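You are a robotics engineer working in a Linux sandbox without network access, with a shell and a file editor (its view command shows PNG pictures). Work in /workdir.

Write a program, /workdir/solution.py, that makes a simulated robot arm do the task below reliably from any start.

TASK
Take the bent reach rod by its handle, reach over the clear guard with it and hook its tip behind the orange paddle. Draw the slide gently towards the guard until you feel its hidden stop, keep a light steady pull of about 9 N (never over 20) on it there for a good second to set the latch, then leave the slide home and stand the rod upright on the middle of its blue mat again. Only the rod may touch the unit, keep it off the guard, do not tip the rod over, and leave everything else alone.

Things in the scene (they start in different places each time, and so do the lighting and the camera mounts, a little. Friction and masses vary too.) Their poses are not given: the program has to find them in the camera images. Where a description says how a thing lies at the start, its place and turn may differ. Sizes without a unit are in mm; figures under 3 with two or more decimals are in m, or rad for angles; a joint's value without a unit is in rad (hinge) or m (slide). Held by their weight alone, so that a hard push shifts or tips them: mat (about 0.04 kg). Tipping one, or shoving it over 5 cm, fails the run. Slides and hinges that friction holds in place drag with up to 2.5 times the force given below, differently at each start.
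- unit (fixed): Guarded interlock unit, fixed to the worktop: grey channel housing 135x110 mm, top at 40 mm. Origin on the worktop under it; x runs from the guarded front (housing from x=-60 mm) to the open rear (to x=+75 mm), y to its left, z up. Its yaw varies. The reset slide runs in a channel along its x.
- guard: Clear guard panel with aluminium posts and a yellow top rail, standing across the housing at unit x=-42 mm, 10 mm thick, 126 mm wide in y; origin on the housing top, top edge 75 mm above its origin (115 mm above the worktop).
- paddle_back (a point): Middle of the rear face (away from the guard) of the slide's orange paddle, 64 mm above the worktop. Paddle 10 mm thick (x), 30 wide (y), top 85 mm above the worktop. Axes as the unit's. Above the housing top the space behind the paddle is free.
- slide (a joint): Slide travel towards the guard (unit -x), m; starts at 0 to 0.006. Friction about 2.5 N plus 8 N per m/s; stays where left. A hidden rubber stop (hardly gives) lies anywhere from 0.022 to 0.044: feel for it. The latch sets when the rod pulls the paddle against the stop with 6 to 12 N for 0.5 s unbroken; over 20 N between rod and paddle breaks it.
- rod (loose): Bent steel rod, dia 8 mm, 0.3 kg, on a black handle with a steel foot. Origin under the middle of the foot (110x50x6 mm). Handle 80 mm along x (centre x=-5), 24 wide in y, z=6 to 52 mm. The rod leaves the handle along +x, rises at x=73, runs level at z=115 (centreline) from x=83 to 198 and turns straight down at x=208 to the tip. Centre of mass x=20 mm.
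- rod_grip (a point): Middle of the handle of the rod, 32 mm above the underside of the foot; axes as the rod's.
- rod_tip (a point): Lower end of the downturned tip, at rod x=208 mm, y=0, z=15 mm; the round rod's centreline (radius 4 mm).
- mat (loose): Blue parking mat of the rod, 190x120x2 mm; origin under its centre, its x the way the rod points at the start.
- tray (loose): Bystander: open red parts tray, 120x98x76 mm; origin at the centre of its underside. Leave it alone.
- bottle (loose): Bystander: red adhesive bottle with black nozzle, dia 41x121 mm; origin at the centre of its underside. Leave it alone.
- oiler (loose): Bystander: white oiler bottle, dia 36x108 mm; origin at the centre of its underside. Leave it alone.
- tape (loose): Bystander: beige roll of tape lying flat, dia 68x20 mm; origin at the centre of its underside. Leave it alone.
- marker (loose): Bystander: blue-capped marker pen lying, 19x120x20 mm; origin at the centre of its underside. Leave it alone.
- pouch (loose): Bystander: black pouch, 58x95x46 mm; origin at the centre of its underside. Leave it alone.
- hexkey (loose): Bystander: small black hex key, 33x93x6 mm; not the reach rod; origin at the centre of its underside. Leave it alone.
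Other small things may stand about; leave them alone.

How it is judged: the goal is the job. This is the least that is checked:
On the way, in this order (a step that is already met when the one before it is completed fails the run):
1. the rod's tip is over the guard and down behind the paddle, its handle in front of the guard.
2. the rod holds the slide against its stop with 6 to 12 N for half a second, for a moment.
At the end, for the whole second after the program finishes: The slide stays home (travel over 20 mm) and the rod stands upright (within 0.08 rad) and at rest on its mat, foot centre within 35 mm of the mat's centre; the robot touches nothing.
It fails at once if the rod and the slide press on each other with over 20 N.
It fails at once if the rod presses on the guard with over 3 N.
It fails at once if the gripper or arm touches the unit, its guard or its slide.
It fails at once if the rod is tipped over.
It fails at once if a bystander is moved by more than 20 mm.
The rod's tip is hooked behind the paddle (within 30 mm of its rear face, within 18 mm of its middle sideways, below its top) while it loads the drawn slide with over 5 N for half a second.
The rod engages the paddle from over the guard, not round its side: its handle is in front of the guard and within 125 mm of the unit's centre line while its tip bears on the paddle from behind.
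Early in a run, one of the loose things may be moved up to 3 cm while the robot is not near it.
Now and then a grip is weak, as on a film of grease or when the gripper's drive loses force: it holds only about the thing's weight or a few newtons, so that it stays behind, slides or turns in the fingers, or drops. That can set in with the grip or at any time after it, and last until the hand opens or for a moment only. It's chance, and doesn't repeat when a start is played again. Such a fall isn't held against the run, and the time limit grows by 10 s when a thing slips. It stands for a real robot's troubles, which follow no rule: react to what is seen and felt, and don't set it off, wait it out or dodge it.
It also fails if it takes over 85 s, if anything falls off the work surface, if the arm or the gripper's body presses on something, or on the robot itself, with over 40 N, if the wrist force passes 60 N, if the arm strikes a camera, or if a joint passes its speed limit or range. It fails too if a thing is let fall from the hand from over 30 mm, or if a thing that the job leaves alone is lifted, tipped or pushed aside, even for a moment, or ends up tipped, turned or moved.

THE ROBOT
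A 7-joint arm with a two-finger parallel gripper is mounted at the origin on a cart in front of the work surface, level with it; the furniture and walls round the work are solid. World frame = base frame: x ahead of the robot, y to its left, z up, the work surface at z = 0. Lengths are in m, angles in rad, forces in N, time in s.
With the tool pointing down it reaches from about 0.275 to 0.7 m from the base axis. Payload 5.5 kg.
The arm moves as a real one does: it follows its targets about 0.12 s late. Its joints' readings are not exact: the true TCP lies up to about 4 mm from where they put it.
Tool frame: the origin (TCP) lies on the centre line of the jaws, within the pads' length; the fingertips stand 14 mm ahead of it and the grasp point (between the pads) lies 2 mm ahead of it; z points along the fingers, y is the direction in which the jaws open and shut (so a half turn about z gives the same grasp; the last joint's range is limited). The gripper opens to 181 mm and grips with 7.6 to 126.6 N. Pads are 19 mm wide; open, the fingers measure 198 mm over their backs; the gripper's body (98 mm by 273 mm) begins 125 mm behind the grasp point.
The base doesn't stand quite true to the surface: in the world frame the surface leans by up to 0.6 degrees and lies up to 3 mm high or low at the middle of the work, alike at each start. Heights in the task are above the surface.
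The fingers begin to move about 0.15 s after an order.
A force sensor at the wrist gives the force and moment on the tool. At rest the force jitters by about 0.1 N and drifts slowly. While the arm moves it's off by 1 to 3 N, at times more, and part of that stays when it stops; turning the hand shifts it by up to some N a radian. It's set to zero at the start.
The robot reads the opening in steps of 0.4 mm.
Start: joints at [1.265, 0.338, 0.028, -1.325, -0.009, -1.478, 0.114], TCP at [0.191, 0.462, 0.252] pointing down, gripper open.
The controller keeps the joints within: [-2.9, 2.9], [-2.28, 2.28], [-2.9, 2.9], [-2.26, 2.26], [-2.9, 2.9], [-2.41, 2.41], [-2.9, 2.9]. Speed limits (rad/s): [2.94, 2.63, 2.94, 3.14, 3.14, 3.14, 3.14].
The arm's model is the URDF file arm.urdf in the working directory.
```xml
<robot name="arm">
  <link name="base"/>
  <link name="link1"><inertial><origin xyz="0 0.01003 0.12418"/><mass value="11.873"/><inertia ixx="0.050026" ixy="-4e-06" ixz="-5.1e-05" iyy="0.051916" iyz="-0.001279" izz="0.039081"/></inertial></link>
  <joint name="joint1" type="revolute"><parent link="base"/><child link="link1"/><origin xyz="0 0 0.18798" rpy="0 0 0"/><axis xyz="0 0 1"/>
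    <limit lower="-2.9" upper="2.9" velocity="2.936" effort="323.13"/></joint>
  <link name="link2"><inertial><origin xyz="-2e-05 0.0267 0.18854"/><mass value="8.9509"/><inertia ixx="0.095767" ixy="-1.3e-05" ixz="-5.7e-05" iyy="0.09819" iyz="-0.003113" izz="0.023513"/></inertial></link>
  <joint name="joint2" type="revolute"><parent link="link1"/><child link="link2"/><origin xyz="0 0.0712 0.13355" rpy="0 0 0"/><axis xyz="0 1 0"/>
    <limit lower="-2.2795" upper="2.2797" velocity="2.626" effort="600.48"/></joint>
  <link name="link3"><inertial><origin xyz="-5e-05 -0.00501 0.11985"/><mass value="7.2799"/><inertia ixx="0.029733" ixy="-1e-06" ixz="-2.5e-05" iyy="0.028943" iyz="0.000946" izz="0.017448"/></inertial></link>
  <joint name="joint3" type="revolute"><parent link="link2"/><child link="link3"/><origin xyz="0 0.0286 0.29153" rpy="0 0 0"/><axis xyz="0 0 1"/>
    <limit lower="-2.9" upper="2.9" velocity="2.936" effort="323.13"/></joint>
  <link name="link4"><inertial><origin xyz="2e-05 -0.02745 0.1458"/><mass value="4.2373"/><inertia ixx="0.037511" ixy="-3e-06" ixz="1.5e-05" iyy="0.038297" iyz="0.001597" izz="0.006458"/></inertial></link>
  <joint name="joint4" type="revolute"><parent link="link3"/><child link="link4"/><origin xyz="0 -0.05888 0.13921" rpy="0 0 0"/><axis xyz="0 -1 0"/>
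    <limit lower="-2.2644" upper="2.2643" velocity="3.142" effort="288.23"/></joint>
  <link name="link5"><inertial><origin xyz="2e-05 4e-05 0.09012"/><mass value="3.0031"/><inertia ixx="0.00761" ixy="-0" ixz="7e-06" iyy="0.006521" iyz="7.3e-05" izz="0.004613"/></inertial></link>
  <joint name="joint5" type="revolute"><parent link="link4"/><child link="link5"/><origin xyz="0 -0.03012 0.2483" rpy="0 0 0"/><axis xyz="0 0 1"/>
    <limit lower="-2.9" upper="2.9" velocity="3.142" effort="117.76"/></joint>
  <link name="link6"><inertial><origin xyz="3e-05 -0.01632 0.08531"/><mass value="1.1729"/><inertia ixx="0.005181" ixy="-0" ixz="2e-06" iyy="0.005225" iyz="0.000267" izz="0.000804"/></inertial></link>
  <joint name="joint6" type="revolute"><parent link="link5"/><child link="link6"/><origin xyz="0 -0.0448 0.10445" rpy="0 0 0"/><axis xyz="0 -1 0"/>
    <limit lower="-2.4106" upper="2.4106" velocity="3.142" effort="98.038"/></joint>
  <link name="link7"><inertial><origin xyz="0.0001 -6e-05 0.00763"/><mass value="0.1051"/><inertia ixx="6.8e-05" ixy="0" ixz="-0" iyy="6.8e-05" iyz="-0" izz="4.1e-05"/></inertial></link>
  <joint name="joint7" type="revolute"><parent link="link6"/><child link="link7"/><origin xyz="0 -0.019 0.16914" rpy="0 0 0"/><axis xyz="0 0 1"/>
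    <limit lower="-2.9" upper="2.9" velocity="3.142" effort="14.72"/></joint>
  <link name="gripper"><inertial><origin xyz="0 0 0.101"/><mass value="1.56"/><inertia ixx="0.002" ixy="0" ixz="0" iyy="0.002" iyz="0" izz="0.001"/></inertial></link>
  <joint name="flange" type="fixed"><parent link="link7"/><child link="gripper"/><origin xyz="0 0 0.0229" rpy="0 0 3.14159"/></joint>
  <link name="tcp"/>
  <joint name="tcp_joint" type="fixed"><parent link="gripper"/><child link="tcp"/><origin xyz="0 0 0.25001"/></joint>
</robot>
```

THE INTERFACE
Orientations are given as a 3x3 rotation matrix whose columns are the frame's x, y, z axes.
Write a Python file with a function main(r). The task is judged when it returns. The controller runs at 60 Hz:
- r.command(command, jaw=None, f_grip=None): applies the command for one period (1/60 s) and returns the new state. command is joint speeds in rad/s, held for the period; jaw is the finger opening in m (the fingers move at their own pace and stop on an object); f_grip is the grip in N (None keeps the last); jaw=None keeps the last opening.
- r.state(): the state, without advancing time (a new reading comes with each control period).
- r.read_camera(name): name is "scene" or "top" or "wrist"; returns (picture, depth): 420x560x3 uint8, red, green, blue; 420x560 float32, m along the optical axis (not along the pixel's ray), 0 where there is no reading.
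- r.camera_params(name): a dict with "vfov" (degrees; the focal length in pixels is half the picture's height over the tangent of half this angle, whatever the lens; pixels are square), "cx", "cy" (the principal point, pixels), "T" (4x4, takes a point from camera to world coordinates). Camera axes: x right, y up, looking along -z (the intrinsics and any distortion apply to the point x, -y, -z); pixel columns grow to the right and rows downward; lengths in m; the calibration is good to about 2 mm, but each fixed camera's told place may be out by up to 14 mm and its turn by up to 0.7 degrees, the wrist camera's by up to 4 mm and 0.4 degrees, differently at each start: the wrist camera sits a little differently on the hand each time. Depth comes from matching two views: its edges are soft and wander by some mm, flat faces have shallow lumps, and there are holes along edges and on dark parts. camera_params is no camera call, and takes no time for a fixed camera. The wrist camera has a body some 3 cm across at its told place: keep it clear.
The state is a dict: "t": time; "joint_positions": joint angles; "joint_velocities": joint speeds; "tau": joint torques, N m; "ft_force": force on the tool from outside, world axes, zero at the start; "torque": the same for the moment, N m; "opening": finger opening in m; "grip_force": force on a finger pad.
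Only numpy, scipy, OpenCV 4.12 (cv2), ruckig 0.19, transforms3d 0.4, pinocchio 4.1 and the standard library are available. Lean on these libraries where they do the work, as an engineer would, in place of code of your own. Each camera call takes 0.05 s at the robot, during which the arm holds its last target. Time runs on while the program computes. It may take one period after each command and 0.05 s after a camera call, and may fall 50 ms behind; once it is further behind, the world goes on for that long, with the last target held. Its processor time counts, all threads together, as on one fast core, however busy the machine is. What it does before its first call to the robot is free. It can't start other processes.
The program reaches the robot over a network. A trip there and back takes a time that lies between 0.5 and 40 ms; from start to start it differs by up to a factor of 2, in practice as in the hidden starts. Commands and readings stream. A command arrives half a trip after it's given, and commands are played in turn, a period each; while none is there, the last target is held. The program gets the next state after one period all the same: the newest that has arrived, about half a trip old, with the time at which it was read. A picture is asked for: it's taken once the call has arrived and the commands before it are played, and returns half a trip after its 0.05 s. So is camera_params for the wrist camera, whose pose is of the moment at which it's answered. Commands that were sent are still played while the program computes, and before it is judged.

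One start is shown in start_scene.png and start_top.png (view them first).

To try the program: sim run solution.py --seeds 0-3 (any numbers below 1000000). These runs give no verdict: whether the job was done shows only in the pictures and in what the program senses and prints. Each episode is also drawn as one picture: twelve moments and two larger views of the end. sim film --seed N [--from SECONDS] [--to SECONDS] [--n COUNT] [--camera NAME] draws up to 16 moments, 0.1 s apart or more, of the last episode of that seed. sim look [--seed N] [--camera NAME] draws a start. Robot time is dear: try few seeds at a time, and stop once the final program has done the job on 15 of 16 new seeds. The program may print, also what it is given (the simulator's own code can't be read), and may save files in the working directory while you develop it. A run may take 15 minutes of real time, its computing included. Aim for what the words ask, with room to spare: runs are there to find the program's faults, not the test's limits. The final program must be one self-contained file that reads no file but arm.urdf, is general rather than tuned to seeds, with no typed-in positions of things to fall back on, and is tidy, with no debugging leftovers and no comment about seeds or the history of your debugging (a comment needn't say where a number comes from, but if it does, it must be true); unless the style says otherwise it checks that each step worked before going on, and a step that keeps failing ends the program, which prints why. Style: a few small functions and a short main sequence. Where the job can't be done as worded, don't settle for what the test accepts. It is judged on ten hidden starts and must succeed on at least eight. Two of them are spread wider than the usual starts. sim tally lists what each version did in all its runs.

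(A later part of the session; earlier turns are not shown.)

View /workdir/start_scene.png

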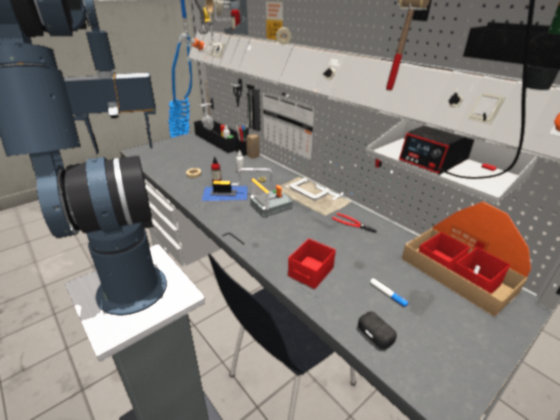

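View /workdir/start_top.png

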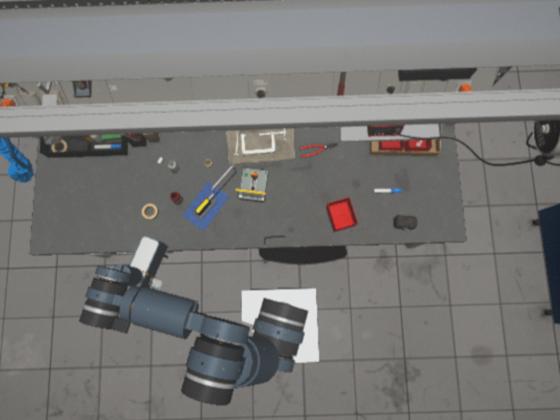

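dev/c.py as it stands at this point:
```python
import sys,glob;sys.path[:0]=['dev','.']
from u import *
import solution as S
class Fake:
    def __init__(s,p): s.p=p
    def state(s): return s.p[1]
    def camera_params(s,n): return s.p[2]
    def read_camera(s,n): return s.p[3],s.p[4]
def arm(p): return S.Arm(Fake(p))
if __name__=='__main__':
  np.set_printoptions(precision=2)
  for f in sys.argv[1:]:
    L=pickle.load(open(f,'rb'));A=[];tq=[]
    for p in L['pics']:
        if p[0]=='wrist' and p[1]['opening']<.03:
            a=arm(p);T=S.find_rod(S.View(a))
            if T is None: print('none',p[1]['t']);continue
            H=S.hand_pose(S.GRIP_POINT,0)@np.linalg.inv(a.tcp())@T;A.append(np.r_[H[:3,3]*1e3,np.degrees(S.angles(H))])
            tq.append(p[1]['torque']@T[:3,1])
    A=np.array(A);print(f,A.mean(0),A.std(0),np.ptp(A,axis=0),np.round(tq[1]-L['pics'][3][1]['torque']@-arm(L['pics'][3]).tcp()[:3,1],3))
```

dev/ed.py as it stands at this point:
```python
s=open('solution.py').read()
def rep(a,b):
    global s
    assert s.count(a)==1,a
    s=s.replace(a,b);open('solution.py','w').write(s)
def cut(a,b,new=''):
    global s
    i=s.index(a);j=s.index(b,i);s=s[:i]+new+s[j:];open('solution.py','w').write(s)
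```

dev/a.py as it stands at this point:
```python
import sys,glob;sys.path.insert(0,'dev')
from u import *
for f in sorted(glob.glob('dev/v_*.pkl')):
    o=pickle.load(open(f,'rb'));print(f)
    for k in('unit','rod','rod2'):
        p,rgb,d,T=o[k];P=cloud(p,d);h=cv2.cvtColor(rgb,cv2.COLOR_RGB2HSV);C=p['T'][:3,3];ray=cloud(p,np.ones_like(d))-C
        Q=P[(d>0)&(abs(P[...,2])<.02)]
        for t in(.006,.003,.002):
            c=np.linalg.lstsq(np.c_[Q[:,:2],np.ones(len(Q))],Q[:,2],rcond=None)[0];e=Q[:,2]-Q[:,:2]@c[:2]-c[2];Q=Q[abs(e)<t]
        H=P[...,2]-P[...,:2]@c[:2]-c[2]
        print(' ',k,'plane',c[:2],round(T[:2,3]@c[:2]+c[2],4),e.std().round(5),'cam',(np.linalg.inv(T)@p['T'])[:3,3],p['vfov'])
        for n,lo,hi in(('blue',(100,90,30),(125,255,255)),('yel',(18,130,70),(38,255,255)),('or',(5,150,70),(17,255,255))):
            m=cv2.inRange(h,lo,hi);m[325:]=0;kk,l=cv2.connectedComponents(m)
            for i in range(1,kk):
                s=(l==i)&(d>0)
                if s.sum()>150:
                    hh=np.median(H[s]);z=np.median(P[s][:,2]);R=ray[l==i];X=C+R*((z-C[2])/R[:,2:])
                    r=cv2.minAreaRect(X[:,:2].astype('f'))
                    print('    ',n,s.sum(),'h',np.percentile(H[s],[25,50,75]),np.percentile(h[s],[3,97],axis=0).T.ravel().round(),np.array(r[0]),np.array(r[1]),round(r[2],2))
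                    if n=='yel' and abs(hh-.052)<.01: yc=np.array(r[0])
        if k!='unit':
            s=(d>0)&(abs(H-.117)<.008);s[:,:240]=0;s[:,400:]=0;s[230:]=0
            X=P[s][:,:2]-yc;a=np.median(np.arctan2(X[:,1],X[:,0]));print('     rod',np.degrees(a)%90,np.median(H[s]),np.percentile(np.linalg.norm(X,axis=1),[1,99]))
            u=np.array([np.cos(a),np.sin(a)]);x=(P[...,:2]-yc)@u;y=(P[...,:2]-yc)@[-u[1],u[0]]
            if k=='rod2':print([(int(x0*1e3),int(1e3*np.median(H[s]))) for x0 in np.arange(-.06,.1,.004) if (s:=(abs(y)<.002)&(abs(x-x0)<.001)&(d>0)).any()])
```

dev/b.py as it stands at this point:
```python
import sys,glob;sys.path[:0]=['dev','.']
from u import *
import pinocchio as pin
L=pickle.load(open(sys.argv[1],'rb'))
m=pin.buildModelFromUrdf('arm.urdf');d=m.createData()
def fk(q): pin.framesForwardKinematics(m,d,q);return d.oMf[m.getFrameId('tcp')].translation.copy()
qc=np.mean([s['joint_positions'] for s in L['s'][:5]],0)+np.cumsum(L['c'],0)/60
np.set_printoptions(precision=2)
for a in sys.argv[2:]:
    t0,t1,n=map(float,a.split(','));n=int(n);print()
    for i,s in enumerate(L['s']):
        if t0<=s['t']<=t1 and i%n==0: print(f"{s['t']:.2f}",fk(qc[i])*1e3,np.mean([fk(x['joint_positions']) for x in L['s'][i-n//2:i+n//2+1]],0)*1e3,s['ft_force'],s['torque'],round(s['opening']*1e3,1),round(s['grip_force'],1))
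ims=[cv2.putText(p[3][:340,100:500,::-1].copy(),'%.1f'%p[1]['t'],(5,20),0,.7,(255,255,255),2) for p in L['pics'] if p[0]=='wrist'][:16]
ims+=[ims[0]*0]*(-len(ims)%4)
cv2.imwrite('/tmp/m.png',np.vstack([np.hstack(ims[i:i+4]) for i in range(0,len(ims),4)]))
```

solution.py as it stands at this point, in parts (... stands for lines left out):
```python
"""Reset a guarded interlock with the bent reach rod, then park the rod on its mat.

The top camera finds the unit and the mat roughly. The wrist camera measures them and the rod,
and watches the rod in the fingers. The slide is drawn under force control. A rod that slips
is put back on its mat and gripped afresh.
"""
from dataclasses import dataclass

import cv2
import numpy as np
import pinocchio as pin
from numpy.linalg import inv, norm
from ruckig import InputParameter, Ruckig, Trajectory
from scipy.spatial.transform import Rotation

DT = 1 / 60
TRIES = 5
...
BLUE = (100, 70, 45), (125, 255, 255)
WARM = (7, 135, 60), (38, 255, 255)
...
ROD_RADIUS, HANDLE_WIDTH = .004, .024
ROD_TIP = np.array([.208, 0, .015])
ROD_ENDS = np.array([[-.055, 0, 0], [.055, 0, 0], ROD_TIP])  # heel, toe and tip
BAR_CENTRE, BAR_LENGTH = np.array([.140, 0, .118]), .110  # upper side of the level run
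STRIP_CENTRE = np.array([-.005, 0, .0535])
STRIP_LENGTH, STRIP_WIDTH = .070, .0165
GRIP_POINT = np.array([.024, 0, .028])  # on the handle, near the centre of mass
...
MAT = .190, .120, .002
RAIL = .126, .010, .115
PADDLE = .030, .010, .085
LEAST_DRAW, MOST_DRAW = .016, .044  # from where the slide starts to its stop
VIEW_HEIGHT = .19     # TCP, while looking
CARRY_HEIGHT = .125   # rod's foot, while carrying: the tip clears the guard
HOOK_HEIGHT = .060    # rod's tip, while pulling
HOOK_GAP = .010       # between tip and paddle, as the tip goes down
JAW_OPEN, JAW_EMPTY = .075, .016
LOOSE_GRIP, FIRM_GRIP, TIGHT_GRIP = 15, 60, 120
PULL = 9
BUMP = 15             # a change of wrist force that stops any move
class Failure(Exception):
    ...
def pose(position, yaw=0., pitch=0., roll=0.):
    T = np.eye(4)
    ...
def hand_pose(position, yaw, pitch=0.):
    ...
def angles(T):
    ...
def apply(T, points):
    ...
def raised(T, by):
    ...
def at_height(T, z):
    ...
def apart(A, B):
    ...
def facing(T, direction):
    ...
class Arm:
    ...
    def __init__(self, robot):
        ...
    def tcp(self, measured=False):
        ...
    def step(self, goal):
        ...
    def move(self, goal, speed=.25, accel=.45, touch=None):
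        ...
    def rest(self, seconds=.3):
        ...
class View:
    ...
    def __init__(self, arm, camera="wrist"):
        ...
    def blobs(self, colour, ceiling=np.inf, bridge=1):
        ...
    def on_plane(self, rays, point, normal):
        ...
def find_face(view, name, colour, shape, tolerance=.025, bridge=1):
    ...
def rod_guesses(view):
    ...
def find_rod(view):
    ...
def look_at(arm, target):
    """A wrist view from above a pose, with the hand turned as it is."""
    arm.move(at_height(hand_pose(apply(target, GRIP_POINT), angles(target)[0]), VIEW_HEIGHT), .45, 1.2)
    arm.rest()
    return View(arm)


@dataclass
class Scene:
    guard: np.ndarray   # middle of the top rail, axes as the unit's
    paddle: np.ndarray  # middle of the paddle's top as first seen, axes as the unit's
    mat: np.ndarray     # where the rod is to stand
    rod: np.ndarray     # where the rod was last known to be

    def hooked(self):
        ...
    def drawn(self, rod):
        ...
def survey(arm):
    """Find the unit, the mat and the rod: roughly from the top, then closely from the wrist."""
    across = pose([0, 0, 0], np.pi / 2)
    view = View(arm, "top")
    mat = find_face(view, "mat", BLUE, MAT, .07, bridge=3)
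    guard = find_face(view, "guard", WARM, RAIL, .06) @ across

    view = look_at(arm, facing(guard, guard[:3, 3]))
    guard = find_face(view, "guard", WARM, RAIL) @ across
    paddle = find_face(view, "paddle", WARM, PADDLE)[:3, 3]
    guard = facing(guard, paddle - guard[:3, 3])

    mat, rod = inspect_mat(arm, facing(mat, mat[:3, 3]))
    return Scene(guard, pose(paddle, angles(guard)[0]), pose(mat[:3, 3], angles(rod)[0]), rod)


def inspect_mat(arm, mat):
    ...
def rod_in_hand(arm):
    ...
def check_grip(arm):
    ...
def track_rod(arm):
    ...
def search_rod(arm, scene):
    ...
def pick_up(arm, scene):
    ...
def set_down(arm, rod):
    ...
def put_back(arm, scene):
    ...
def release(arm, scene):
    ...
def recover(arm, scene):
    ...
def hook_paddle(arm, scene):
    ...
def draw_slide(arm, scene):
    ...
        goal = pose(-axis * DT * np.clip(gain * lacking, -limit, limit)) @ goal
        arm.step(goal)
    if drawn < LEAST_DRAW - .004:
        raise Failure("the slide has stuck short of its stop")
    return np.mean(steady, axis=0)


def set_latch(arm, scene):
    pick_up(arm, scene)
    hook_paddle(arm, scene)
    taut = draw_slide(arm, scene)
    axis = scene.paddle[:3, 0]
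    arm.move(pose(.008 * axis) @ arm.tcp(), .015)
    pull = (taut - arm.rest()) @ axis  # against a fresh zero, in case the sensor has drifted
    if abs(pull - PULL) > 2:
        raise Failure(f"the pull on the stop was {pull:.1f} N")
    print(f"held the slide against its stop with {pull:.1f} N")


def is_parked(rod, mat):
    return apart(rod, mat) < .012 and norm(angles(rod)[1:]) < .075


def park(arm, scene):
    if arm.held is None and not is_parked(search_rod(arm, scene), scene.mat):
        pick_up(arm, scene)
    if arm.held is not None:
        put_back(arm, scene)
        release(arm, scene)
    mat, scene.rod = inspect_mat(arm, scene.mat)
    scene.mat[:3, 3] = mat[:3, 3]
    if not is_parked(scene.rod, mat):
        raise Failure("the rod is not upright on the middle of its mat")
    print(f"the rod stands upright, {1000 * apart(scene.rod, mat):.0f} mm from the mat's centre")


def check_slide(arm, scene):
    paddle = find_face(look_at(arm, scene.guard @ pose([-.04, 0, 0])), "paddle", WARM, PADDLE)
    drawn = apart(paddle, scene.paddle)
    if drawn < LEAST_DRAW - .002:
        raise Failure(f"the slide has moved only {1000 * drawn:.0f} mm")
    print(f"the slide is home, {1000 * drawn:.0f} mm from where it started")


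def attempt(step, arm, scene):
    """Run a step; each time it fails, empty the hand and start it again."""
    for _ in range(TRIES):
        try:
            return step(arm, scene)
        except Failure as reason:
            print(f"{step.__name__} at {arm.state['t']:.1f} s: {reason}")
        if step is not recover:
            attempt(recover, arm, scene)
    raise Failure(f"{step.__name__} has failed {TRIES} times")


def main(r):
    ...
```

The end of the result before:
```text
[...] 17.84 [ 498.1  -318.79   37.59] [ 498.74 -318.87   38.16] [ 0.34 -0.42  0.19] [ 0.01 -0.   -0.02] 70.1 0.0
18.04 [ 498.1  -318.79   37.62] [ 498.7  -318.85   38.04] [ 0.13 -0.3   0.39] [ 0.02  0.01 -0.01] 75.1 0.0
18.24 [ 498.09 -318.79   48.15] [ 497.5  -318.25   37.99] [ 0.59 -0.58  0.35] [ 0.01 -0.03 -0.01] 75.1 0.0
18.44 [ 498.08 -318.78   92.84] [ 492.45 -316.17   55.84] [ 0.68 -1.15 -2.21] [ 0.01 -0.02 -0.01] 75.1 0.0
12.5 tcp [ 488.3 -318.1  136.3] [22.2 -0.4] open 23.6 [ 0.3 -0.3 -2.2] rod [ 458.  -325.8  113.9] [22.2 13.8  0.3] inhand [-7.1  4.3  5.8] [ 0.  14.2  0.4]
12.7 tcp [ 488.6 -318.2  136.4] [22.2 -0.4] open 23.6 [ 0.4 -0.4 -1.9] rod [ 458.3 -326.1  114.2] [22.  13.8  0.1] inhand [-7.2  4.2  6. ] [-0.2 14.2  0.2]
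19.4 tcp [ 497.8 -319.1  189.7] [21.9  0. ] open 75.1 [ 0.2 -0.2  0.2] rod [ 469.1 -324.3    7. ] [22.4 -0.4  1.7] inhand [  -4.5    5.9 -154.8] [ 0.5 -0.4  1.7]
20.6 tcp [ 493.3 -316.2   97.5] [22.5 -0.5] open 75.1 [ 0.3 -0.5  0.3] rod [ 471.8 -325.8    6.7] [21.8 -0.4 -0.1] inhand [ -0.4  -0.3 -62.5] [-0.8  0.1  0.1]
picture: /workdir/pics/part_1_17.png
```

```bash
cd /workdir; python3 - <<'E'
import sys,glob;sys.path[:0]=['dev','.']
from c import *
for f in glob.glob('dev/v_*.pkl'):
    o=pickle.load(open(f,'rb'))
    for c in('scene','top'):
        P=cloud(o[c][0],o[c][2]);m=(abs(P[...,2]-.33)<.025)&(P[...,0]>.6)&(P[...,0]<.76)&(P[...,1]<0)&(P[...,1]>-.7)
        print(c,'shelf front x',np.percentile(P[m][:,0],3).round(3),'left end y',np.percentile(P[m][:,1],98).round(3))
for f in glob.glob('dev/log_*.pkl'):
    L=pickle.load(open(f,'rb'));a=arm(L['pics'][0]);best=0
    for s in L['s'][::5]:
        a.q=s['joint_positions'];C=S.apply(a.tcp(),np.array([[.049,y,-.123] for y in(-.137,0,.137)]+[[.095,-.02,-.23]]));C=C[C[:,1]<-.22]
        if len(C):best=max(best,C[:,0].max())
    print(round(best,3),end=' ')
E
PYTHONPATH=dev python3 - <<'E'
from ed import *
rep('from dataclasses import dataclass\n','from dataclasses import dataclass\nfrom functools import partial\n')
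rep('''    """A wrist view from above a pose, with the hand turned as it is."""''','''    """A wrist view from above where the handle of a rod at the target pose would be."""''')
rep('''@dataclass
''','''def look_at_unit(arm, guard):
    """A wrist view of the unit, the hand square to the bench and well short of the shelves."""
    return look_at(arm, pose(guard[:3, 3] - [.045, 0, 0]))


@dataclass
''')
rep('look_at(arm, facing(guard, guard[:3, 3]))','look_at_unit(arm, guard)')
rep('look_at(arm, scene.guard @ pose([-.04, 0, 0]))','look_at_unit(arm, scene.guard)')
rep('    if drawn < LEAST_DRAW - .002:','    if drawn < LEAST_DRAW - .003:')
rep('''def set_latch(arm, scene):
''','''def set_latch(arm, scene):
    """Fetch the rod, pull the slide against its stop, and slacken off."""
''')
rep('''def park(arm, scene):
''','''def park(arm, scene):
    """Stand the rod on the middle of its mat, and see that it is there."""
''')
rep('''def check_slide(arm, scene):
''','''def check_slide(arm, scene):
    """See that the slide has stayed drawn."""
''')
import ed
i=ed.s.index('def attempt')
open('solution.py','w').write(ed.s[:i]+'''def attempt(step, arm, *args, reset=lambda: None):
    """Run a step; each time it fails, say why, reset and start it again."""
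    for _ in range(TRIES):
        try:
            return step(arm, *args)
        except Failure as reason:
            print(f"{step.__name__} at {arm.state['t']:.1f} s: {reason}")
        reset()
    raise Failure(f"{step.__name__} has failed {TRIES} times")


def main(r):
    arm = Arm(r)
    try:
        scene = attempt(survey, arm, reset=partial(arm.move, arm.tcp()))
        empty_hand = partial(attempt, recover, arm, scene)
        attempt(set_latch, arm, scene, reset=empty_hand)
        attempt(park, arm, scene, reset=empty_hand)
        attempt(check_slide, arm, scene)
    except Failure as reason:
        print(f"stopped: {reason}")
''')
E
echo; sed -n '235,520p' solution.py; sim run solution.py --seeds 100-103
```

```text
scene shelf front x 0.687 left end y -0.261
top shelf front x 0.675 left end y -0.248
scene shelf front x 0.681 left end y -0.252
top shelf front x 0.692 left end y -0.283
scene shelf front x 0.674 left end y -0.254
top shelf front x 0.701 left end y -0.267
0.603 0 0 0 0 0.582 0.603 0.607 0.62 0.612 0.589 0 0.596 0.611 0.643 
        return None
    pivot = STRIP_CENTRE + [(STRIP_LENGTH - length) / 2, 0, 0]
    middle = np.percentile(bar[:, 1], 50, method="nearest")
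    x, y, z = np.median(bar[abs(bar[:, 1] - middle) < .007], axis=0) - pivot
    # A whole strip gives the heading, and a bar to its side then means a lean. Part of one does not.
    yaw, roll = (0, -np.arctan2(y, z)) if length > .9 * STRIP_LENGTH else (y / x, 0)
    pitch = (BAR_CENTRE[2] - pivot[2] - z / np.cos(roll)) / x
    return T @ pose(pivot, yaw, pitch, roll) @ pose(-pivot)


def look_at(arm, target):
    """A wrist view from above where the handle of a rod at the target pose would be."""
    arm.move(at_height(hand_pose(apply(target, GRIP_POINT), angles(target)[0]), VIEW_HEIGHT), .45, 1.2)
    arm.rest()
    return View(arm)


def look_at_unit(arm, guard):
    """A wrist view of the unit, the hand square to the bench and well short of the shelves."""
    return look_at(arm, pose(guard[:3, 3] - [.045, 0, 0]))


@dataclass
class Scene:
    guard: np.ndarray   # middle of the top rail, axes as the unit's
    paddle: np.ndarray  # middle of the paddle's top as first seen, axes as the unit's
    mat: np.ndarray     # where the rod is to stand
    rod: np.ndarray     # where the rod was last known to be

    def hooked(self):
        """The rod's pose with its tip down behind the paddle."""
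        return self.paddle @ pose([PADDLE[1] / 2 + ROD_RADIUS + HOOK_GAP, 0, HOOK_HEIGHT - PADDLE[2]] - ROD_TIP)

    def drawn(self, rod):
        """How far the tip of a rod at this pose has drawn the paddle."""
        return PADDLE[1] / 2 + ROD_RADIUS - apply(inv(self.paddle) @ rod, ROD_TIP)[0]


def survey(arm):
    """Find the unit, the mat and the rod: roughly from the top, then closely from the wrist."""
    across = pose([0, 0, 0], np.pi / 2)
    view = View(arm, "top")
    mat = find_face(view, "mat", BLUE, MAT, .07, bridge=3)
    guard = find_face(view, "guard", WARM, RAIL, .06) @ across

    view = look_at_unit(arm, guard)
    guard = find_face(view, "guard", WARM, RAIL) @ across
    paddle = find_face(view, "paddle", WARM, PADDLE)[:3, 3]
    guard = facing(guard, paddle - guard[:3, 3])

    mat, rod = inspect_mat(arm, facing(mat, mat[:3, 3]))
    return Scene(guard, pose(paddle, angles(guard)[0]), pose(mat[:3, 3], angles(rod)[0]), rod)


def inspect_mat(arm, mat):
    """The poses of the mat and of the rod that stands on it."""
    view = look_at(arm, mat)
    rod = find_rod(view)
    if rod is None:
        raise Failure("cannot see the rod on its mat")
    return find_face(view, "mat", BLUE, MAT, .04, bridge=17), rod


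# ---------------------------------------------------------------- handling the rod

def rod_in_hand(arm):
    """The rod's pose in the tool frame as the wrist camera sees it now, or None."""
    for _ in range(2):
        arm.rest(.2)
        rod = find_rod(View(arm))
        if rod is not None:
            return inv(arm.tcp(measured=True)) @ rod
    return None


def check_grip(arm):
    """Check that the rod still sits in the fingers as it did when they closed."""
    held = rod_in_hand(arm)
    if held is None:
        raise Failure("cannot see the rod in the fingers")
    slip = norm(apply(held, ROD_ENDS) - apply(arm.held, ROD_ENDS), axis=1).max()
    if slip > .005:
        raise Failure(f"the rod has slipped {1000 * slip:.0f} mm in the fingers")


def track_rod(arm):
    """Take note of how the rod hangs in the fingers now; return its pose in the world."""
    held = rod_in_hand(arm)
    if held is not None:
        if inv(held)[2, 3] > STRIP_CENTRE[2] + .014:  # the fingertips are above the handle
            arm.held = None
            raise Failure("the rod has left the fingers")
        arm.held = held
    return arm.tcp() @ arm.held


def search_rod(arm, scene):
    """Look for the rod where it last was, then along its route; measure it from straight above."""
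    ends = pin.SE3(scene.mat), pin.SE3(scene.hooked())
    route = [pin.SE3.Interpolate(*ends, share).homogeneous for share in np.linspace(0, 1, 5)]
    for place in [scene.rod] + sorted(route, key=lambda T: apart(T, scene.rod)):
        rod = find_rod(look_at(arm, place))
        if rod is not None and norm(apply(rod, ROD_ENDS)[:, :2] - apply(place, ROD_ENDS)[:, :2]) > .04:
            rod = find_rod(look_at(arm, rod))
        if rod is not None:
            return rod
    raise Failure("cannot find the rod standing anywhere")


def pick_up(arm, scene):
    """Grip the handle, and try the grip with a short lift."""
    scene.rod = search_rod(arm, scene)
    grasp = hand_pose(apply(scene.rod, GRIP_POINT), *angles(scene.rod)[:2])
    arm.jaw, arm.grip = JAW_OPEN, FIRM_GRIP
    arm.move(raised(grasp, .06), .35, 1.)
    seen = rod_in_hand(arm)
    if seen is None or apart(arm.tcp() @ seen, scene.rod) > .006:
        raise Failure("the rod is no longer where it was seen")
    arm.move(grasp, .12)
    arm.rest(.1)
    arm.jaw = 0
    arm.rest(.6)
    if abs(arm.state["opening"] - HANDLE_WIDTH) > .006:
        raise Failure("the fingers have not closed on the handle")
    arm.held = rod_in_hand(arm)
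    if arm.held is None:
        raise Failure("cannot see the rod in the fingers")
    arm.move(raised(grasp, .015))
    check_grip(arm)


def set_down(arm, rod):
    """Lower the rod from above into a pose, until its support is felt."""
    goal = hand_pose(apply(rod, inv(arm.held)[:3, 3]), angles(rod)[0])
    sag = rod[2, 3] - apply(goal @ arm.held, ROD_ENDS)[:, 2].min()
    arm.move(raised(goal, sag + .005))
    arm.rest()
    if arm.move(raised(goal, .005), .015, touch=2.5):
        arm.grip = LOOSE_GRIP  # it hangs askew and has landed on one end: let it swivel flat
        arm.move(raised(goal, .005), .015)
    if not arm.move(raised(goal, -.007), .004, touch=3) and track_rod(arm)[2, 3] > rod[2, 3] + .003:
        raise Failure("the rod has not come down on the mat")


def put_back(arm, scene):
    """Take the rod to the middle of its mat, high enough however it hangs."""
    if apart(arm.tcp() @ arm.held, scene.mat) > .03:
        for _ in range(3):
            lift = CARRY_HEIGHT - apply(track_rod(arm), ROD_ENDS)[:, 2].min()
            if lift < .003:
                break
            arm.move(raised(arm.tcp(), lift) @ pose([.004, 0, 0]))  # forwards too, off the paddle
        arm.move(at_height(scene.mat @ hand_pose(GRIP_POINT, 0), arm.tcp()[2, 3]))
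        track_rod(arm)
    set_down(arm, scene.mat)


def release(arm, scene):
    """Open the fingers and rise clear of the rod."""
    scene.rod = arm.tcp() @ inv(hand_pose(GRIP_POINT, 0))
    arm.held, arm.jaw = None, JAW_OPEN
    arm.rest(.6)
    arm.move(at_height(arm.tcp(), VIEW_HEIGHT), .3, 1.)


def recover(arm, scene):
    """Empty the hand after a failed step. A rod that is off the ground goes back to its mat first."""
    ground = scene.mat[2, 3] + .003 + .02 * apart(arm.tcp(), scene.mat)  # the worktop may lean
    if arm.held is not None and track_rod(arm)[2, 3] > ground:
        arm.grip = TIGHT_GRIP
        put_back(arm, scene)
    release(arm, scene)


# ---------------------------------------------------------------- the job

def hook_paddle(arm, scene):
    """Lift the rod, carry it over the guard and lower its tip behind the paddle."""
    above = at_height(scene.hooked(), CARRY_HEIGHT) @ inv(arm.held)
    for waypoint in at_height(arm.tcp(), above[2, 3]), above:
        arm.move(waypoint)
        check_grip(arm)
    if arm.move(scene.hooked() @ inv(arm.held), .08, touch=5):
        raise Failure("the tip has met something on its way down")
    check_grip(arm)


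def draw_slide(arm, scene):
    """Draw until the pull has stood at PULL for 1.5 s; return the wrist force at that pull.

    The speed falls with the force still lacking, so the pull builds up gently from below.
    """
    axis, zero = scene.paddle[:3, 0], arm.rest()
    goal, steady, checked = arm.tcp(), [], 0.
    deadline = arm.state["t"] + 30
    while len(steady) * DT < 1.5:
        lacking = PULL - (arm.state["ft_force"] - zero) @ axis
        steady = steady + [arm.state["ft_force"]] if -1.3 < lacking < .7 else []
        drawn = scene.drawn(goal @ arm.held)
        if drawn > MOST_DRAW + .012 or arm.state["t"] > deadline:
            raise Failure("the stop is not felt")
        if drawn > checked + .005 and not steady:
            check_grip(arm)
            checked = drawn
        gain, limit = (.003, .012) if drawn < LEAST_DRAW - .006 else (.001, .005)
        goal = pose(-axis * DT * np.clip(gain * lacking, -limit, limit)) @ goal
        arm.step(goal)
    if drawn < LEAST_DRAW - .004:
        raise Failure("the slide has stuck short of its stop")
    return np.mean(steady, axis=0)


def set_latch(arm, scene):
    """Fetch the rod, pull the slide against its stop, and slacken off."""
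    pick_up(arm, scene)
    hook_paddle(arm, scene)
    taut = draw_slide(arm, scene)
    axis = scene.paddle[:3, 0]
    arm.move(pose(.008 * axis) @ arm.tcp(), .015)
    pull = (taut - arm.rest()) @ axis  # against a fresh zero, in case the sensor has drifted
    if abs(pull - PULL) > 2:
        raise Failure(f"the pull on the stop was {pull:.1f} N")
    print(f"held the slide against its stop with {pull:.1f} N")


def is_parked(rod, mat):
    return apart(rod, mat) < .012 and norm(angles(rod)[1:]) < .075


def park(arm, scene):
    """Stand the rod on the middle of its mat, and see that it is there."""
    if arm.held is None and not is_parked(search_rod(arm, scene), scene.mat):
        pick_up(arm, scene)
    if arm.held is not None:
        put_back(arm, scene)
        release(arm, scene)
    mat, scene.rod = inspect_mat(arm, scene.mat)
    scene.mat[:3, 3] = mat[:3, 3]
    if not is_parked(scene.rod, mat):
        raise Failure("the rod is not upright on the middle of its mat")
    print(f"the rod stands upright, {1000 * apart(scene.rod, mat):.0f} mm from the mat's centre")


def check_slide(arm, scene):
    """See that the slide has stayed drawn."""
    paddle = find_face(look_at_unit(arm, scene.guard), "paddle", WARM, PADDLE)
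    drawn = apart(paddle, scene.paddle)
    if drawn < LEAST_DRAW - .003:
        raise Failure(f"the slide has moved only {1000 * drawn:.0f} mm")
    print(f"the slide is home, {1000 * drawn:.0f} mm from where it started")


def attempt(step, arm, *args, reset=lambda: None):
    """Run a step; each time it fails, say why, reset and start it again."""
    for _ in range(TRIES):
        try:
            return step(arm, *args)
        except Failure as reason:
            print(f"{step.__name__} at {arm.state['t']:.1f} s: {reason}")
        reset()
    raise Failure(f"{step.__name__} has failed {TRIES} times")


def main(r):
    arm = Arm(r)
    try:
        scene = attempt(survey, arm, reset=partial(arm.move, arm.tcp()))
        empty_hand = partial(attempt, recover, arm, scene)
        attempt(set_latch, arm, scene, reset=empty_hand)
        attempt(park, arm, scene, reset=empty_hand)
        attempt(check_slide, arm, scene)
    except Failure as reason:
        print(f"stopped: {reason}")
seed 100: ran (33.48 s)
  peaks (forces smoothed over 0.04 s; joint_speed as a share of its limit): {'wrist_N': 10.43, 'joint_speed': 0.5}
  printed:
    held the slide against its stop with 9.5 N
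    the rod stands upright, 2 mm from the mat's centre
    the slide is home, 19 mm from where it started
seed 101: ran (37.85 s)
  peaks (forces smoothed over 0.04 s; joint_speed as a share of its limit): {'wrist_N': 10.19, 'joint_speed': 0.38}
  printed:
    held the slide against its stop with 9.2 N
    the rod stands upright, 1 mm from the mat's centre
    the slide is home, 36 mm from where it started
seed 102: ran (37.58 s)
  peaks (forces smoothed over 0.04 s; joint_speed as a share of its limit): {'wrist_N': 10.09, 'joint_speed': 0.37}
  printed:
    held the slide against its stop with 9.1 N
    the rod stands upright, 1 mm from the mat's centre
    the slide is home, 27 mm from where it started
seed 103: ran (34.36 s)
  peaks (forces smoothed over 0.04 s; joint_speed as a share of its limit): {'wrist_N': 9.94, 'joint_speed': 0.54}
  printed:
    held the slide against its stop with 9.2 N
    the rod stands upright, 1 mm from the mat's centre
    the slide is home, 19 mm from where it started
seed 100 drawn, picture: /workdir/pics/film_28_100.png
seed 101 drawn, picture: /workdir/pics/film_28_101.png
seed 102 drawn, picture: /workdir/pics/film_28_102.png
seed 103 drawn, picture: /workdir/pics/film_28_103.png
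4 run
```

```bash
cd /workdir; sim run solution.py --seeds 104-109
```

```text
seed 104: ran (36.99 s)
  peaks (forces smoothed over 0.04 s; joint_speed as a share of its limit): {'wrist_N': 9.85, 'joint_speed': 0.36}
  printed:
    held the slide against its stop with 9.0 N
    the rod stands upright, 1 mm from the mat's centre
    the slide is home, 32 mm from where it started
seed 105: ran (40.18 s)
  peaks (forces smoothed over 0.04 s; joint_speed as a share of its limit): {'wrist_N': 9.58, 'joint_speed': 0.44}
  printed:
    held the slide against its stop with 8.8 N
    the rod stands upright, 1 mm from the mat's centre
    the slide is home, 33 mm from where it started
seed 106: ran (35.37 s)
  peaks (forces smoothed over 0.04 s; joint_speed as a share of its limit): {'wrist_N': 9.88, 'joint_speed': 0.39}
  printed:
    held the slide against its stop with 9.1 N
    the rod stands upright, 5 mm from the mat's centre
    the slide is home, 21 mm from where it started
seed 107: ran (41.35 s)
  peaks (forces smoothed over 0.04 s; joint_speed as a share of its limit): {'wrist_N': 10.04, 'joint_speed': 0.38}
  printed:
    held the slide against its stop with 9.1 N
    the rod stands upright, 2 mm from the mat's centre
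    the slide is home, 30 mm from where it started
seed 108: ran (39.86 s)
  peaks (forces smoothed over 0.04 s; joint_speed as a share of its limit): {'wrist_N': 10.16, 'joint_speed': 0.58}
  printed:
    held the slide against its stop with 9.1 N
    the rod stands upright, 1 mm from the mat's centre
    the slide is home, 34 mm from where it started
seed 109: ran (36.35 s)
  peaks (forces smoothed over 0.04 s; joint_speed as a share of its limit): {'wrist_N': 9.91, 'joint_speed': 0.45}
  printed:
    held the slide against its stop with 9.0 N
    the rod stands upright, 4 mm from the mat's centre
    the slide is home, 27 mm from where it started
seed 104 drawn, picture: /workdir/pics/film_34_104.png
seed 105 drawn, picture: /workdir/pics/film_34_105.png
seed 106 drawn, picture: /workdir/pics/film_34_106.png
seed 107 drawn, picture: /workdir/pics/film_34_107.png
seed 108 drawn, picture: /workdir/pics/film_34_108.png
seed 109 drawn, picture: /workdir/pics/film_34_109.png
6 run
```

```bash
cd /workdir; sim run solution.py --seeds 110-115; python3 - <<'E'
import cv2,glob,numpy as np
T=[]
for s in range(100,116):
    im=cv2.imread(glob.glob(f'pics/film_*_{s}.png')[0])
    T.append(cv2.putText(im[810:970,690:1070].copy(),str(s),(3,150),0,.5,(0,255,255),1))
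cv2.imwrite('/tmp/m.png',cv2.resize(np.vstack([np.hstack((T+[T[0]*0]*2)[i:i+3]) for i in range(0,18,3)]),None,fx=1.5,fy=1.5,interpolation=cv2.INTER_CUBIC))
E
```

View /tmp/m.png

```text
seed 110: ran (38.35 s)
  peaks (forces smoothed over 0.04 s; joint_speed as a share of its limit): {'wrist_N': 10.34, 'joint_speed': 0.53}
  printed:
    held the slide against its stop with 9.5 N
    the rod stands upright, 2 mm from the mat's centre
    the slide is home, 30 mm from where it started
seed 111: ran (37.38 s)
  peaks (forces smoothed over 0.04 s; joint_speed as a share of its limit): {'wrist_N': 10.24, 'joint_speed': 0.38}
  printed:
    held the slide against its stop with 9.2 N
    the rod stands upright, 1 mm from the mat's centre
    the slide is home, 23 mm from where it started
seed 112: ran (41.28 s)
  peaks (forces smoothed over 0.04 s; joint_speed as a share of its limit): {'wrist_N': 10.11, 'joint_speed': 0.66}
  printed:
    held the slide against its stop with 8.9 N
    the rod stands upright, 1 mm from the mat's centre
    the slide is home, 39 mm from where it started
seed 113: ran (39.81 s)
  peaks (forces smoothed over 0.04 s; joint_speed as a share of its limit): {'wrist_N': 10.14, 'joint_speed': 0.48}
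  printed:
    held the slide against its stop with 9.0 N
    the rod stands upright, 2 mm from the mat's centre
    the slide is home, 31 mm from where it started
seed 114: ran (50.67 s)
  peaks (forces smoothed over 0.04 s; joint_speed as a share of its limit): {'wrist_N': 10.05, 'joint_speed': 0.37}
  printed:
    set_latch at 8.9 s: the rod has slipped 15 mm in the fingers
    set_latch at 15.5 s: the rod has slipped 15 mm in the fingers
    held the slide against its stop with 9.2 N
    the rod stands upright, 1 mm from the mat's centre
    the slide is home, 28 mm from where it started
seed 115: ran (41.74 s)
  peaks (forces smoothed over 0.04 s; joint_speed as a share of its limit): {'wrist_N': 11.24, 'joint_speed': 0.5}
  printed:
    held the slide against its stop with 8.7 N
    the rod stands upright, 3 mm from the mat's centre
    the slide is home, 39 mm from where it started
seed 110 drawn, picture: /workdir/pics/film_40_110.png
seed 111 drawn, picture: /workdir/pics/film_40_111.png
seed 112 drawn, picture: /workdir/pics/film_40_112.png
seed 113 drawn, picture: /workdir/pics/film_40_113.png
seed 114 drawn, picture: /workdir/pics/film_40_114.png
seed 115 drawn, picture: /workdir/pics/film_40_115.png
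6 run
```

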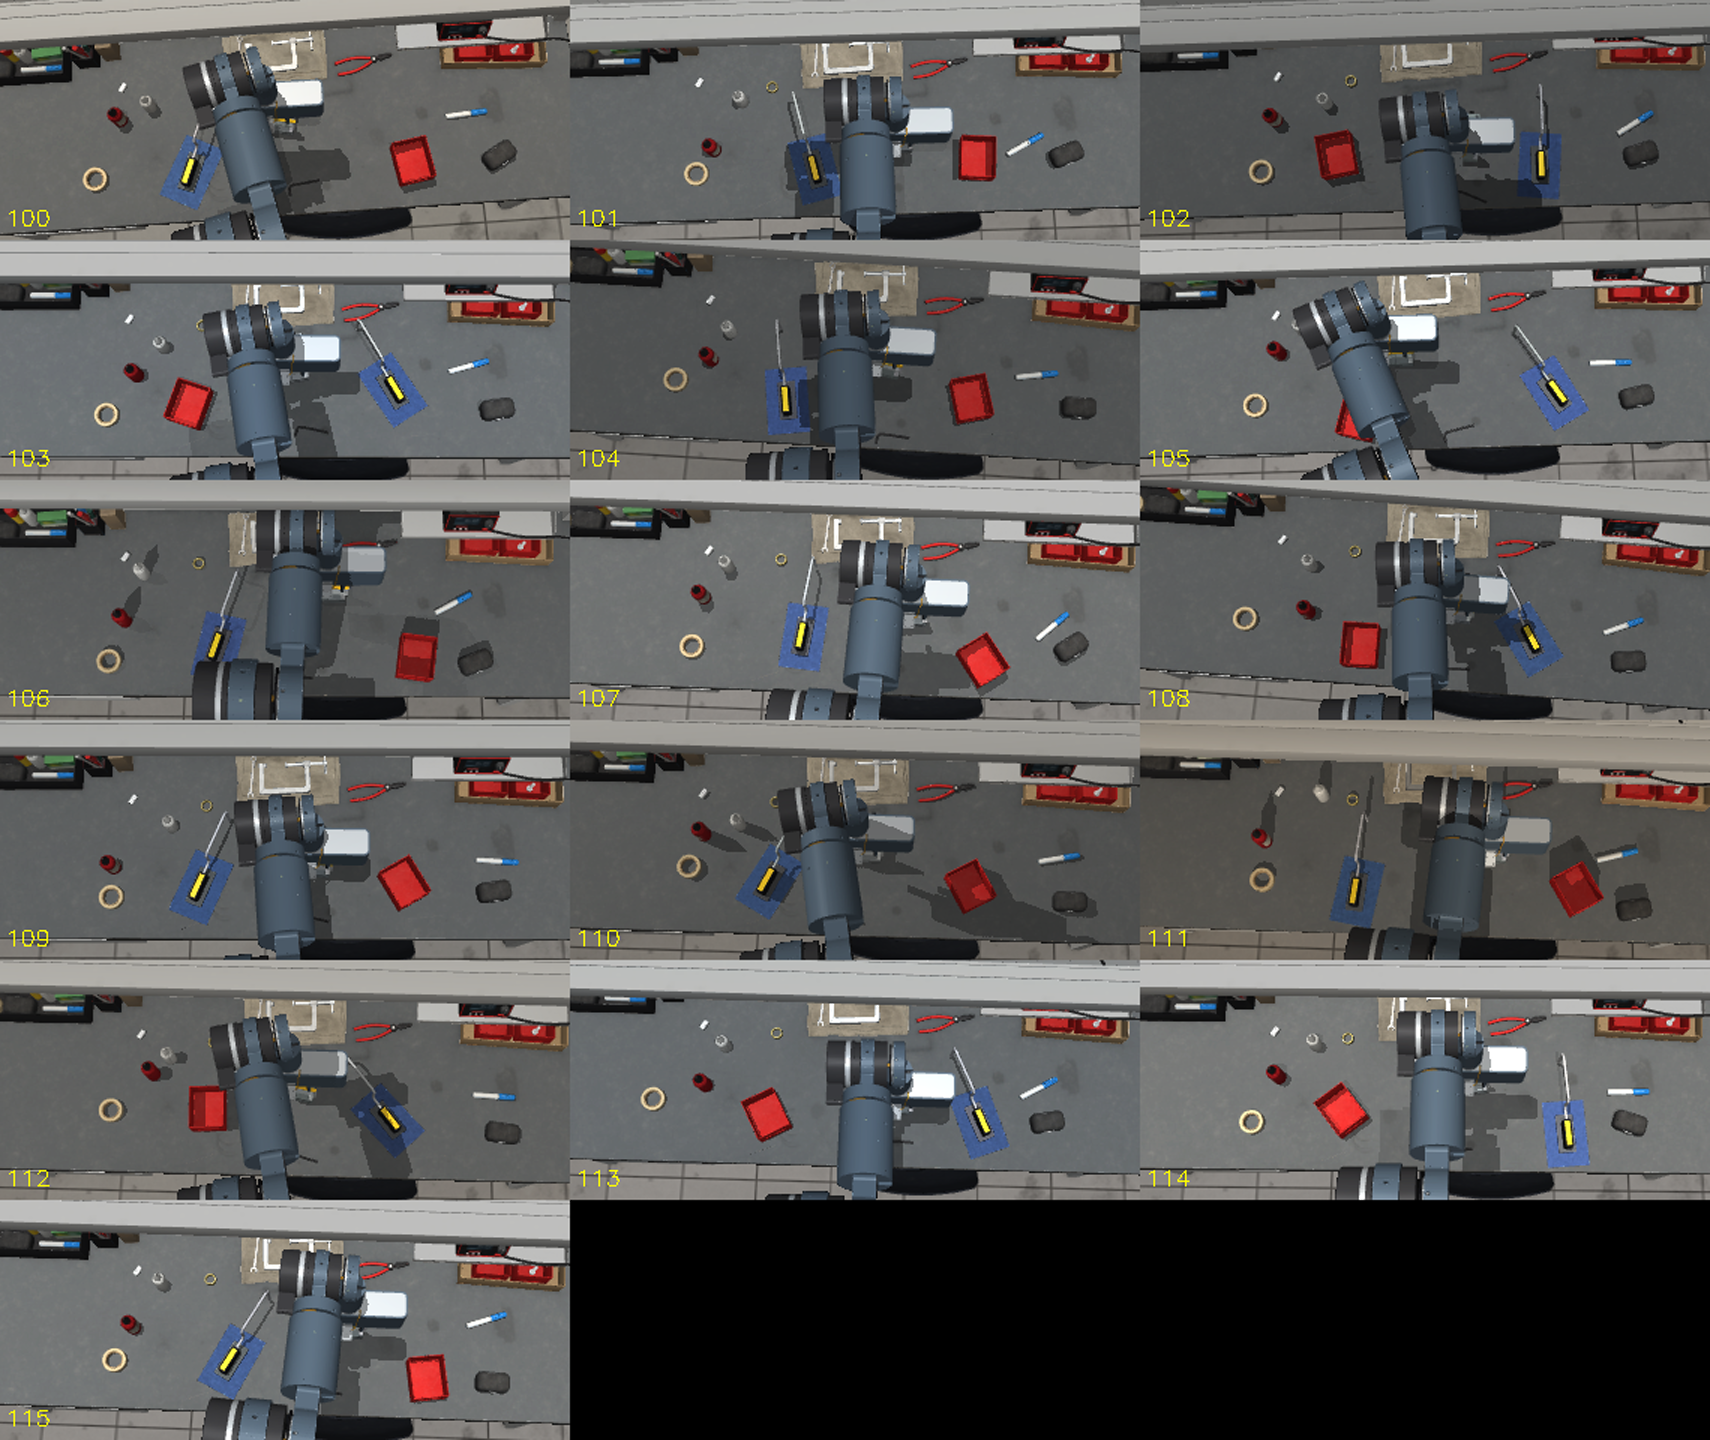

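```bash
cd /workdir; p=$(sim film --seed 114 --from 7.8 --to 17.4 --n 12 --camera wrist | grep -o '/workdir.*png'); cp $p /tmp/m.png; sim tally; grep -n -i -E 'seed|debug|pickle|open\(' solution.py; wc -l solution.py; sed -n 1,50p solution.py
```

View /tmp/m.png

```text
versions 1-1: 1 runs
version 2, dev/p1.py: 3 runs, on seeds 1-3; peak wrist force 2 N, highest fall 0 mm, largest shift of a thing to be left alone 0 mm
version 3, dev/t.py: 2 runs, on seeds 1-2; peak wrist force 22 N, highest fall 0 mm, largest shift of a thing to be left alone 0 mm
version 4, dev/t.py: 4 runs, on seeds 3-6; peak wrist force 11 N, highest fall 0 mm, largest shift of a thing to be left alone 0 mm
version 5, dev/t.py: 6 runs, on seeds 7-12; peak wrist force 11 N, highest fall 0 mm, largest shift of a thing to be left alone 0 mm
version 6, dev/tA.py: 1 runs, on seeds 10; peak wrist force 12 N, highest fall 0 mm, largest shift of a thing to be left alone 0 mm
version 7, dev/tB.py: 1 runs, on seeds 13; peak wrist force 10 N, highest fall 18 mm, largest shift of a thing to be left alone 12 mm
version 8, dev/tC.py: 1 runs, on seeds 14; peak wrist force 16 N, highest fall 72 mm, largest shift of a thing to be left alone 3 mm
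version 9, dev/tA.py: 1 runs, on seeds 14; peak wrist force 10 N, highest fall 0 mm, largest shift of a thing to be left alone 0 mm
version 10, dev/tC.py: 2 runs, on seeds 15-16; peak wrist force 10 N, highest fall 81 mm, largest shift of a thing to be left alone 0 mm
version 11, dev/tD.py: 1 runs, on seeds 15; peak wrist force 10 N, highest fall 0 mm, largest shift of a thing to be left alone 0 mm
version 12, dev/tC.py: 1 runs, on seeds 17; peak wrist force 10 N, highest fall 79 mm, largest shift of a thing to be left alone 0 mm
version 13, solution.py as it stands: 16 runs, on seeds 100-115; peak wrist force 11 N, highest fall 0 mm, largest shift of a thing to be left alone 0 mm
507 solution.py
"""Reset a guarded interlock with the bent reach rod, then park the rod on its mat.

The top camera finds the unit and the mat roughly. The wrist camera measures them and the rod,
and watches the rod in the fingers. The slide is drawn under force control. A rod that slips
is put back on its mat and gripped afresh.
"""
from dataclasses import dataclass
from functools import partial

import cv2
import numpy as np
import pinocchio as pin
from numpy.linalg import inv, norm
from ruckig import InputParameter, Ruckig, Trajectory
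from scipy.spatial.transform import Rotation

DT = 1 / 60
TRIES = 5

# Colours, as OpenCV HSV ranges. WARM takes in both yellow and orange.
BLUE = (100, 70, 45), (125, 255, 255)
WARM = (7, 135, 60), (38, 255, 255)

# The rod, in its own frame. The strip is the yellow inlay on top of the handle.
ROD_RADIUS, HANDLE_WIDTH = .004, .024
ROD_TIP = np.array([.208, 0, .015])
ROD_ENDS = np.array([[-.055, 0, 0], [.055, 0, 0], ROD_TIP])  # heel, toe and tip
BAR_CENTRE, BAR_LENGTH = np.array([.140, 0, .118]), .110  # upper side of the level run
STRIP_CENTRE = np.array([-.005, 0, .0535])
STRIP_LENGTH, STRIP_WIDTH = .070, .0165
GRIP_POINT = np.array([.024, 0, .028])  # on the handle, near the centre of mass

# Level faces that are looked for: length, width and height above the worktop.
MAT = .190, .120, .002
RAIL = .126, .010, .115
PADDLE = .030, .010, .085
LEAST_DRAW, MOST_DRAW = .016, .044  # from where the slide starts to its stop

VIEW_HEIGHT = .19     # TCP, while looking
CARRY_HEIGHT = .125   # rod's foot, while carrying: the tip clears the guard
HOOK_HEIGHT = .060    # rod's tip, while pulling
HOOK_GAP = .010       # between tip and paddle, as the tip goes down
JAW_OPEN, JAW_EMPTY = .075, .016
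LOOSE_GRIP, FIRM_GRIP, TIGHT_GRIP = 15, 60, 120
PULL = 9
BUMP = 15             # a change of wrist force that stops any move


class Failure(Exception):
    """A step did not work."""
```

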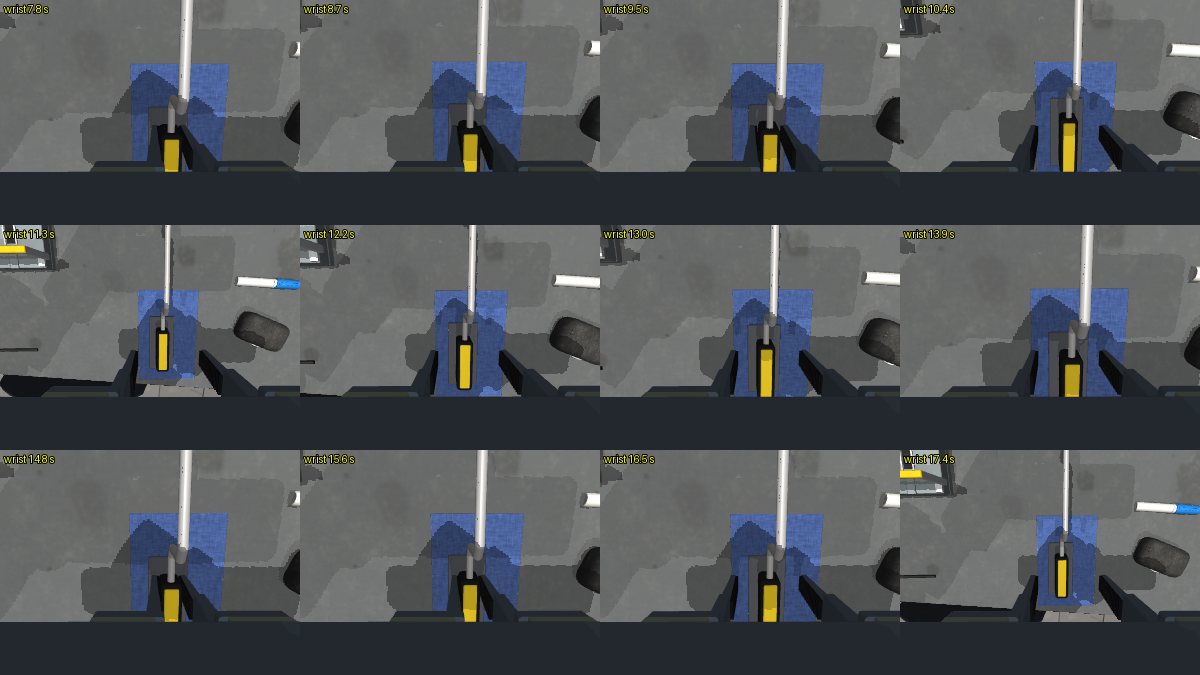

